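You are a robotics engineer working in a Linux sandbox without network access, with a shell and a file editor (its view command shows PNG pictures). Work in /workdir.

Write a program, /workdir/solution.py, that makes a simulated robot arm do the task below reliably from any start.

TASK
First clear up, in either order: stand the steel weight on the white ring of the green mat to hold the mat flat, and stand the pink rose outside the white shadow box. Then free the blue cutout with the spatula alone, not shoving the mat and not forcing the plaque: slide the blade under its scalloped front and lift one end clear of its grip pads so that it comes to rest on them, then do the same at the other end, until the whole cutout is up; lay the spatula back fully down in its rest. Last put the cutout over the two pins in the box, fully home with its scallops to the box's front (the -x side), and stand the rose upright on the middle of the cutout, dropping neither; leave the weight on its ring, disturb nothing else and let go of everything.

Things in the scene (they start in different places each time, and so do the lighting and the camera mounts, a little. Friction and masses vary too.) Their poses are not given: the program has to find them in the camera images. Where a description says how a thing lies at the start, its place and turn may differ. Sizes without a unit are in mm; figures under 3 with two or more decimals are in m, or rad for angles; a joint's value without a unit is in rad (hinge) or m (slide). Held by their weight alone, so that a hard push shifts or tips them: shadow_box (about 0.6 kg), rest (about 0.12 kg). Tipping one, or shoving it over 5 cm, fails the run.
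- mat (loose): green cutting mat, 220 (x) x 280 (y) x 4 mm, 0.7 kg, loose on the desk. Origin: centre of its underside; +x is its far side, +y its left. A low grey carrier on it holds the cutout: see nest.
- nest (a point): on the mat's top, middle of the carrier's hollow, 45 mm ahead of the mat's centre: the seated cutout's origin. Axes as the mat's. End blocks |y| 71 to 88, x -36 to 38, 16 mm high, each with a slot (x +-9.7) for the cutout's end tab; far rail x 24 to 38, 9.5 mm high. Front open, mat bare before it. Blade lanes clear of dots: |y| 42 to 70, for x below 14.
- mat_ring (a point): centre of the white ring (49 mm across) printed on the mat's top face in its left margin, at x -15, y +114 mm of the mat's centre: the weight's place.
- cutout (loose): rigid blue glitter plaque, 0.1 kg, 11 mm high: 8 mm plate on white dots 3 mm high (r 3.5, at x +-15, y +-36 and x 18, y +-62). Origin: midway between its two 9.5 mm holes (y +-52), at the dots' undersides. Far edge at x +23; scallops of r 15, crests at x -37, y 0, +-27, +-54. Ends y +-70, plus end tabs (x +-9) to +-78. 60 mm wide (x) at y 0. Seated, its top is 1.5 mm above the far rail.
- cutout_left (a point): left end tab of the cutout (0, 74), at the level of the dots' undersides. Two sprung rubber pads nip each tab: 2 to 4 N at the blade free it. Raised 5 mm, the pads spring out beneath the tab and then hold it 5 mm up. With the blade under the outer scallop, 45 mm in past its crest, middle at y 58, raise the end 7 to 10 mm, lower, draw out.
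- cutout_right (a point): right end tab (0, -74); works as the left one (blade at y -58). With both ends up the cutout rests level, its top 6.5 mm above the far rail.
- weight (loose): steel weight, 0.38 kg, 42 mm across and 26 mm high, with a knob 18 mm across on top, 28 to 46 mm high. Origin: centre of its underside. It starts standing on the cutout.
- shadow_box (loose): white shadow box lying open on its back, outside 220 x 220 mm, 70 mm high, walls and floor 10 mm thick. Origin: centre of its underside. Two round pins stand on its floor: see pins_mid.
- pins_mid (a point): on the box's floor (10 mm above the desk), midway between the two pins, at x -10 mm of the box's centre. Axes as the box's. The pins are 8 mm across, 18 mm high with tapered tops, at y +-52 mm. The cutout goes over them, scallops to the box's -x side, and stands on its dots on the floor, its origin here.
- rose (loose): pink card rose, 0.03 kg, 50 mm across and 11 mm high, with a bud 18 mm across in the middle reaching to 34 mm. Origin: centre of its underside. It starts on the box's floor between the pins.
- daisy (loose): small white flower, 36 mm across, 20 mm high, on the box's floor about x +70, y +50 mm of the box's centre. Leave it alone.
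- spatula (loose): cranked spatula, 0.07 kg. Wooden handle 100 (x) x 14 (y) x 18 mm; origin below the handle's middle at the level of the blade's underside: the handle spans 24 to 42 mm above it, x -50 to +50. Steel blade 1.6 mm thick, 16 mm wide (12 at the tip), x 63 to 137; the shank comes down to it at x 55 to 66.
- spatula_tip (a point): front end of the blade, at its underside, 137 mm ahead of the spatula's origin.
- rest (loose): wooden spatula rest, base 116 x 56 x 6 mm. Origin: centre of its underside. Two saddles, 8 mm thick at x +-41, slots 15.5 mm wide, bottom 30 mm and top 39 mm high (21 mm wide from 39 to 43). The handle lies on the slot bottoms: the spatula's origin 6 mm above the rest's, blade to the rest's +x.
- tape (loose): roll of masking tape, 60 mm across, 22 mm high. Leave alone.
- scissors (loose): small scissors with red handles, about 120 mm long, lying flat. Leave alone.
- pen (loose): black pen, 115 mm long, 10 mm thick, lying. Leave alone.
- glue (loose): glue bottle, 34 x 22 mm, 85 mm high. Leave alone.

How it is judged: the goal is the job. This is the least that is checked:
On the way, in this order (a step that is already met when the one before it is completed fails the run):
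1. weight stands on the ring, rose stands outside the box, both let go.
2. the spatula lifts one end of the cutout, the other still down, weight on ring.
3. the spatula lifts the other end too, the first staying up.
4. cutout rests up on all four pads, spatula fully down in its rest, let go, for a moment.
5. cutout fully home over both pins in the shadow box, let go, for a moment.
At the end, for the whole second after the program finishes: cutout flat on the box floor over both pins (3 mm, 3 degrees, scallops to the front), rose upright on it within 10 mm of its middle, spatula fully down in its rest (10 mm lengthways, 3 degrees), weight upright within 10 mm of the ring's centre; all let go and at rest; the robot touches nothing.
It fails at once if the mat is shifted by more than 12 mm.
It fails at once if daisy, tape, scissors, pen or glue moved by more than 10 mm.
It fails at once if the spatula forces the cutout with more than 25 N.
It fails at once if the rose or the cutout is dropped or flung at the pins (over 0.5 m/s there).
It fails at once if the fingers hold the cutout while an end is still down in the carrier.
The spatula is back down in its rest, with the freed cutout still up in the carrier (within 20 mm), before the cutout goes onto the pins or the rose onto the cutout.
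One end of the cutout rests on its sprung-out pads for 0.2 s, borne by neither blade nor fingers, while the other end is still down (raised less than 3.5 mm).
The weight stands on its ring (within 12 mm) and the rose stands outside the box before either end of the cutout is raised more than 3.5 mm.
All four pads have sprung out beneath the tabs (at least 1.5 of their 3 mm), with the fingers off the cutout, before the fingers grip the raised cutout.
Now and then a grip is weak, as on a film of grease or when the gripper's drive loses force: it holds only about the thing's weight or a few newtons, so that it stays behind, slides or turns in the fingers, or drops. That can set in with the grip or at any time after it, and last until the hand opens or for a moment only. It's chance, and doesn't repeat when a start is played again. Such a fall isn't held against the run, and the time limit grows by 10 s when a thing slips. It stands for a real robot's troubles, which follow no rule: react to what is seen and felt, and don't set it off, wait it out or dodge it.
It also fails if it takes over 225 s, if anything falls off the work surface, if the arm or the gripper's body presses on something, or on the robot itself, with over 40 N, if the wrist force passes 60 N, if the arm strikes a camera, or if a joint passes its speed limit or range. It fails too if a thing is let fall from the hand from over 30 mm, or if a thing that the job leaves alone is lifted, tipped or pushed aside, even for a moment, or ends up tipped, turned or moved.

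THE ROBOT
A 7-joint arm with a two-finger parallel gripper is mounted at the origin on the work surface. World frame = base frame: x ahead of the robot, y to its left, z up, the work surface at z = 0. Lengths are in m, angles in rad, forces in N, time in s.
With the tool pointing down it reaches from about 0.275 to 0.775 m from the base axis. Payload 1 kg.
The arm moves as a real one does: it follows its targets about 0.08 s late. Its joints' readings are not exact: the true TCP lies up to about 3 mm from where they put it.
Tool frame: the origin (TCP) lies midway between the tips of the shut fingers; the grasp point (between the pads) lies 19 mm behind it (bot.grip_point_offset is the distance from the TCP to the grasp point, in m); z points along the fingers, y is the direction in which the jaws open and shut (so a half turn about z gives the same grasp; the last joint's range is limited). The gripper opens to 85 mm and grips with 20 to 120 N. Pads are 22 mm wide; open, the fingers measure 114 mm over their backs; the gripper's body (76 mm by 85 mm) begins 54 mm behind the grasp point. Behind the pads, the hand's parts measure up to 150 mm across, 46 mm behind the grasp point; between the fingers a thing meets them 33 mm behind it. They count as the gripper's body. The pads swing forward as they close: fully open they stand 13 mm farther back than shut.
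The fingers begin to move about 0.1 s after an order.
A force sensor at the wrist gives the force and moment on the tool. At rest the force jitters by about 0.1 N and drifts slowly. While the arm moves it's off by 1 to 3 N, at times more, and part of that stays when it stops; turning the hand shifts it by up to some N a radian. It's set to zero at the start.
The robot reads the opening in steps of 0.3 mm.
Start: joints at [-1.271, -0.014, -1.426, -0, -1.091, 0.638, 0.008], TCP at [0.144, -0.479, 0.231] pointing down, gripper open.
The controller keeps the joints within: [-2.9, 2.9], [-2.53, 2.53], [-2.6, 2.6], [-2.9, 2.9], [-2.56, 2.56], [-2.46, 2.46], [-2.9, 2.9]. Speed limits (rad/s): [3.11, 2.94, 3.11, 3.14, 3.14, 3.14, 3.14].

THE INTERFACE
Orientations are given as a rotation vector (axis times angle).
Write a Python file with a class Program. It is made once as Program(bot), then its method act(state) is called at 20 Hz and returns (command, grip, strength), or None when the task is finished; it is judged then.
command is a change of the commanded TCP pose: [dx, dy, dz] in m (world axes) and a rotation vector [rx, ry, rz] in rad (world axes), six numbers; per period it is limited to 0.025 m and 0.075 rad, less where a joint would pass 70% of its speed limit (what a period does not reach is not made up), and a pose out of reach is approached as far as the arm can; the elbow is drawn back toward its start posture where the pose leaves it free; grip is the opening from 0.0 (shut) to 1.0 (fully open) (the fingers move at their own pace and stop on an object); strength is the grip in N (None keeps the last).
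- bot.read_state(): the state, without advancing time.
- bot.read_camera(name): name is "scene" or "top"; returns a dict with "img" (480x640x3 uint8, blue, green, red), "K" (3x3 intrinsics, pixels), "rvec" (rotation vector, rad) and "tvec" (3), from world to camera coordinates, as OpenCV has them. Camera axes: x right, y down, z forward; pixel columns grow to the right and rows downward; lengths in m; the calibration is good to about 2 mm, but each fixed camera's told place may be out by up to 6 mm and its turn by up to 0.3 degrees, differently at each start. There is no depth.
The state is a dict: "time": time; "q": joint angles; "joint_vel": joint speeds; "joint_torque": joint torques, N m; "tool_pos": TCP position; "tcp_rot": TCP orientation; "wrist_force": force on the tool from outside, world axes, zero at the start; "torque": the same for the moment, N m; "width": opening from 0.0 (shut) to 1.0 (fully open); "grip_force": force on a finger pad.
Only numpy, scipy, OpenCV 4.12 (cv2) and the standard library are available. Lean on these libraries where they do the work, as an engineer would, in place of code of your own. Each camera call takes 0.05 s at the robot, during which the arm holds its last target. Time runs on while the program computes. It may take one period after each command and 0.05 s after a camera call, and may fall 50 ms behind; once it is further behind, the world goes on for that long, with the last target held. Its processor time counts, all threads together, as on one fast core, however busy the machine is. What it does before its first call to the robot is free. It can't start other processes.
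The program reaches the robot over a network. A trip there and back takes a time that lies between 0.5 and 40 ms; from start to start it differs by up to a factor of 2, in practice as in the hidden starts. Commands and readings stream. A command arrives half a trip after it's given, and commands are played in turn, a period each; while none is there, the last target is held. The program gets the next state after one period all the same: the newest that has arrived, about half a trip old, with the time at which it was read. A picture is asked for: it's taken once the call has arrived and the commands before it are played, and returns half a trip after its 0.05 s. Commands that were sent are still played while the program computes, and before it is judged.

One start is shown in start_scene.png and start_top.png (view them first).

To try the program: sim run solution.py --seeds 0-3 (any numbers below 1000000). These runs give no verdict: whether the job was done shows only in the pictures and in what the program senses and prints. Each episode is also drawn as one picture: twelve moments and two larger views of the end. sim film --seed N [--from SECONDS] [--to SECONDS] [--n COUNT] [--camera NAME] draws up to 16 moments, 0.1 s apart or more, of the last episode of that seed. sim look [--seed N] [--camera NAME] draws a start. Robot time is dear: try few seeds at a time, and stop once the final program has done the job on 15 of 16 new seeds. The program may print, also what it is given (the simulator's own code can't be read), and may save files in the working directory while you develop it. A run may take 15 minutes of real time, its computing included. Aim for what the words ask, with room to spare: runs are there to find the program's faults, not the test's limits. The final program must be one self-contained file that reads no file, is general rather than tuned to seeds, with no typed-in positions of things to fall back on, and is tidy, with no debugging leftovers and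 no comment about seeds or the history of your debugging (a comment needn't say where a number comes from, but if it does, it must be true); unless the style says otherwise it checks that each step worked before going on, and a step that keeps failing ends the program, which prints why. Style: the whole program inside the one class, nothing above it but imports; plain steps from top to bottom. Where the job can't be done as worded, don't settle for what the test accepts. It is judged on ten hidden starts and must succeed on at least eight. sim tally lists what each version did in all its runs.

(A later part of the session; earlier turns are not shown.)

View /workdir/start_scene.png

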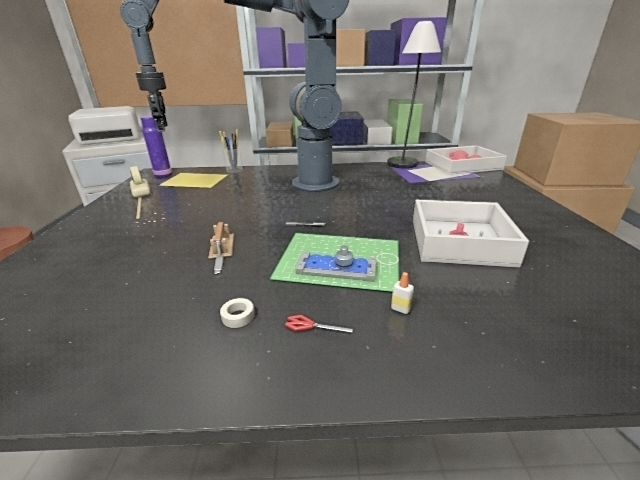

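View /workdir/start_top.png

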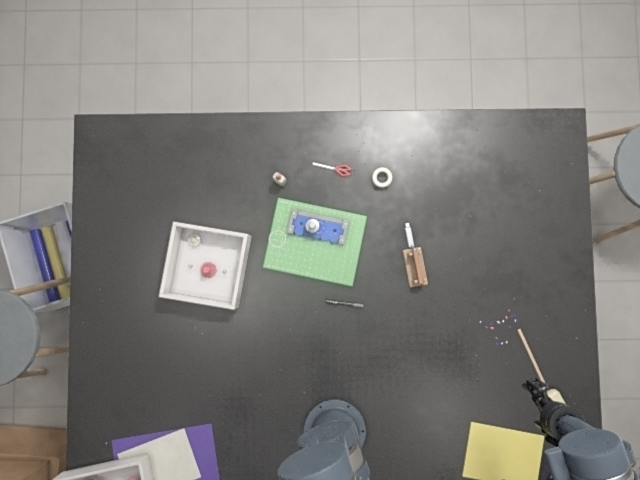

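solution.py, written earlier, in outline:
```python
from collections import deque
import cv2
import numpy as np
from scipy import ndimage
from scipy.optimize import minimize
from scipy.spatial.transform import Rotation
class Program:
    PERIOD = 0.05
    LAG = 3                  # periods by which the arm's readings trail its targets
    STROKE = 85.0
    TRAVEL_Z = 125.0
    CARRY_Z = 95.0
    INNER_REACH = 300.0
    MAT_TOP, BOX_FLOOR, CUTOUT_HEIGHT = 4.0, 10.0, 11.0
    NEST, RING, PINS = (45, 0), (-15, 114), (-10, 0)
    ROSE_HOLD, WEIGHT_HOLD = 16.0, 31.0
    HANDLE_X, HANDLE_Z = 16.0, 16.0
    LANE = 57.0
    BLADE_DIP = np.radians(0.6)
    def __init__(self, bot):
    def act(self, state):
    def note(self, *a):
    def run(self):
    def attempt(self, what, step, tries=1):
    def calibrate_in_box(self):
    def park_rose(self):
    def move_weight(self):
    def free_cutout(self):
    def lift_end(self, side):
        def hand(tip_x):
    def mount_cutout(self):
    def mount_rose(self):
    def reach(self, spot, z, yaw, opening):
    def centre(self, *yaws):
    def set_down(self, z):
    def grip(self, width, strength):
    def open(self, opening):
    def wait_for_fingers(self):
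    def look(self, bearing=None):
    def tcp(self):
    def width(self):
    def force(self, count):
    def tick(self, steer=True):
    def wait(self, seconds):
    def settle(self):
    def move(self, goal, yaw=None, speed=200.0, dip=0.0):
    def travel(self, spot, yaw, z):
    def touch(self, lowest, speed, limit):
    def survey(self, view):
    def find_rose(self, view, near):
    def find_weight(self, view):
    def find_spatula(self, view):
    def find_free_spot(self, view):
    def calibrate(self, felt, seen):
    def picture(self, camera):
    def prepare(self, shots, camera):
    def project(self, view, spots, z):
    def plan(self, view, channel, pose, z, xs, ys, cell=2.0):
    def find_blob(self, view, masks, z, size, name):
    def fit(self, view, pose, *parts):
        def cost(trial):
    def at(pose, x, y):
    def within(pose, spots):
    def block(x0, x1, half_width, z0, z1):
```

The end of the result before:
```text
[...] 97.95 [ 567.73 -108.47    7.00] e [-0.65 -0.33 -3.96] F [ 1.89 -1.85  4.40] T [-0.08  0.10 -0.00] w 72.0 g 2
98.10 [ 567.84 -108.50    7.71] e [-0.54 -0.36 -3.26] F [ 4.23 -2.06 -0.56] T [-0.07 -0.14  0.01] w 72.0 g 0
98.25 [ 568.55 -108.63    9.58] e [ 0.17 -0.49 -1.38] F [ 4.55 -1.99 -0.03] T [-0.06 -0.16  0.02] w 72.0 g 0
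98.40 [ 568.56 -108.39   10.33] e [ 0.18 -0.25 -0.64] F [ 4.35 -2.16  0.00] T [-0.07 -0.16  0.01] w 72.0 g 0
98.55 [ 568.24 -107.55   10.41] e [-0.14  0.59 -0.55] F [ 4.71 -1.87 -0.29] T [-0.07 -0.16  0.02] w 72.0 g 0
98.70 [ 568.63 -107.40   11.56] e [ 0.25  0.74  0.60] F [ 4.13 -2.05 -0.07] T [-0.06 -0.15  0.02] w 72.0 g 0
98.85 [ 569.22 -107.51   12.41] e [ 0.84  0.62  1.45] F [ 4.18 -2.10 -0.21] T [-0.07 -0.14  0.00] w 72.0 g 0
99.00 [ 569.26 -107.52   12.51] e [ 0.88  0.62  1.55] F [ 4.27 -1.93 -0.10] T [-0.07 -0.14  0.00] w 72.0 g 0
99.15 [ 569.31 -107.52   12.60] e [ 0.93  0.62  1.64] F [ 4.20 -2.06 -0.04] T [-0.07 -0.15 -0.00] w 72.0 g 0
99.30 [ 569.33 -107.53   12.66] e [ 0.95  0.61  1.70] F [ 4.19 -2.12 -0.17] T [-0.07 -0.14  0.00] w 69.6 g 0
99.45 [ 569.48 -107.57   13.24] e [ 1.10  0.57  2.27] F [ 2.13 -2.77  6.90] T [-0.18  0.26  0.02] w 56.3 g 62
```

```bash
cd /workdir; cat > dev/off.py <<'E'
import sys,pickle,cv2,numpy as np
sys.path.insert(0,'/workdir')
from solution import Program
np.set_printoptions(linewidth=200,suppress=True,precision=2)
def load(seed): return pickle.load(open(f'/workdir/data/r{seed}.pkl','rb'))
def prog(pic):
    t,cam,shots,corr,poses,st=pic
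    class B:
        i=0
        def read_state(s): return st
        def read_camera(s,c): s.i+=1; return shots[s.i%len(shots)]
    p=Program(B()); p.correction=corr; p.__dict__.update(poses); v=p.picture(cam)
    v['img']=np.mean([s['img'] for s in shots],0,dtype=np.float32)
    return p,v
def u8(a): return a.clip(0,255).astype(np.uint8)
E
cat > dev/t1.py <<'E'
from off import *
L,P,N=load(0); rows=[]
for pic in P:
    if pic[1]!='scene': continue
    p,v=prog(pic); c=p.project(v,p.at(p.mat,45,0),15.).astype(int)
    a=v['img'][c[1]-35:c[1]+25,c[0]-60:c[0]+60]; b=v['blue'][c[1]-35:c[1]+25,c[0]-60:c[0]+60]
    rows.append(np.hstack([u8(a),cv2.cvtColor(u8(b*2+100),cv2.COLOR_GRAY2BGR)]))
    for side in(1,-1):
        im,sp=p.plan(v,'blue',p.mat,15.,(-25,95),sorted((side*35,side*62)),1.0)
        w=im.mean(1); w=(w-0.4*w.max()).clip(0); print(round(pic[0]),side,round(w@np.arange(-25,96)/w.sum(),2),end=' | ')
    print()
cv2.imwrite('/workdir/pics/z1.png',cv2.resize(np.vstack(rows),None,fx=6,fy=6,interpolation=cv2.INTER_CUBIC))
E
python3 dev/t1.py
```

View /workdir/pics/z1.png

```text
48 1 30.64 | 48 -1 31.5 | 
68 1 25.7 | 68 -1 29.77 | 
81 1 25.12 | 81 -1 25.11 |
```

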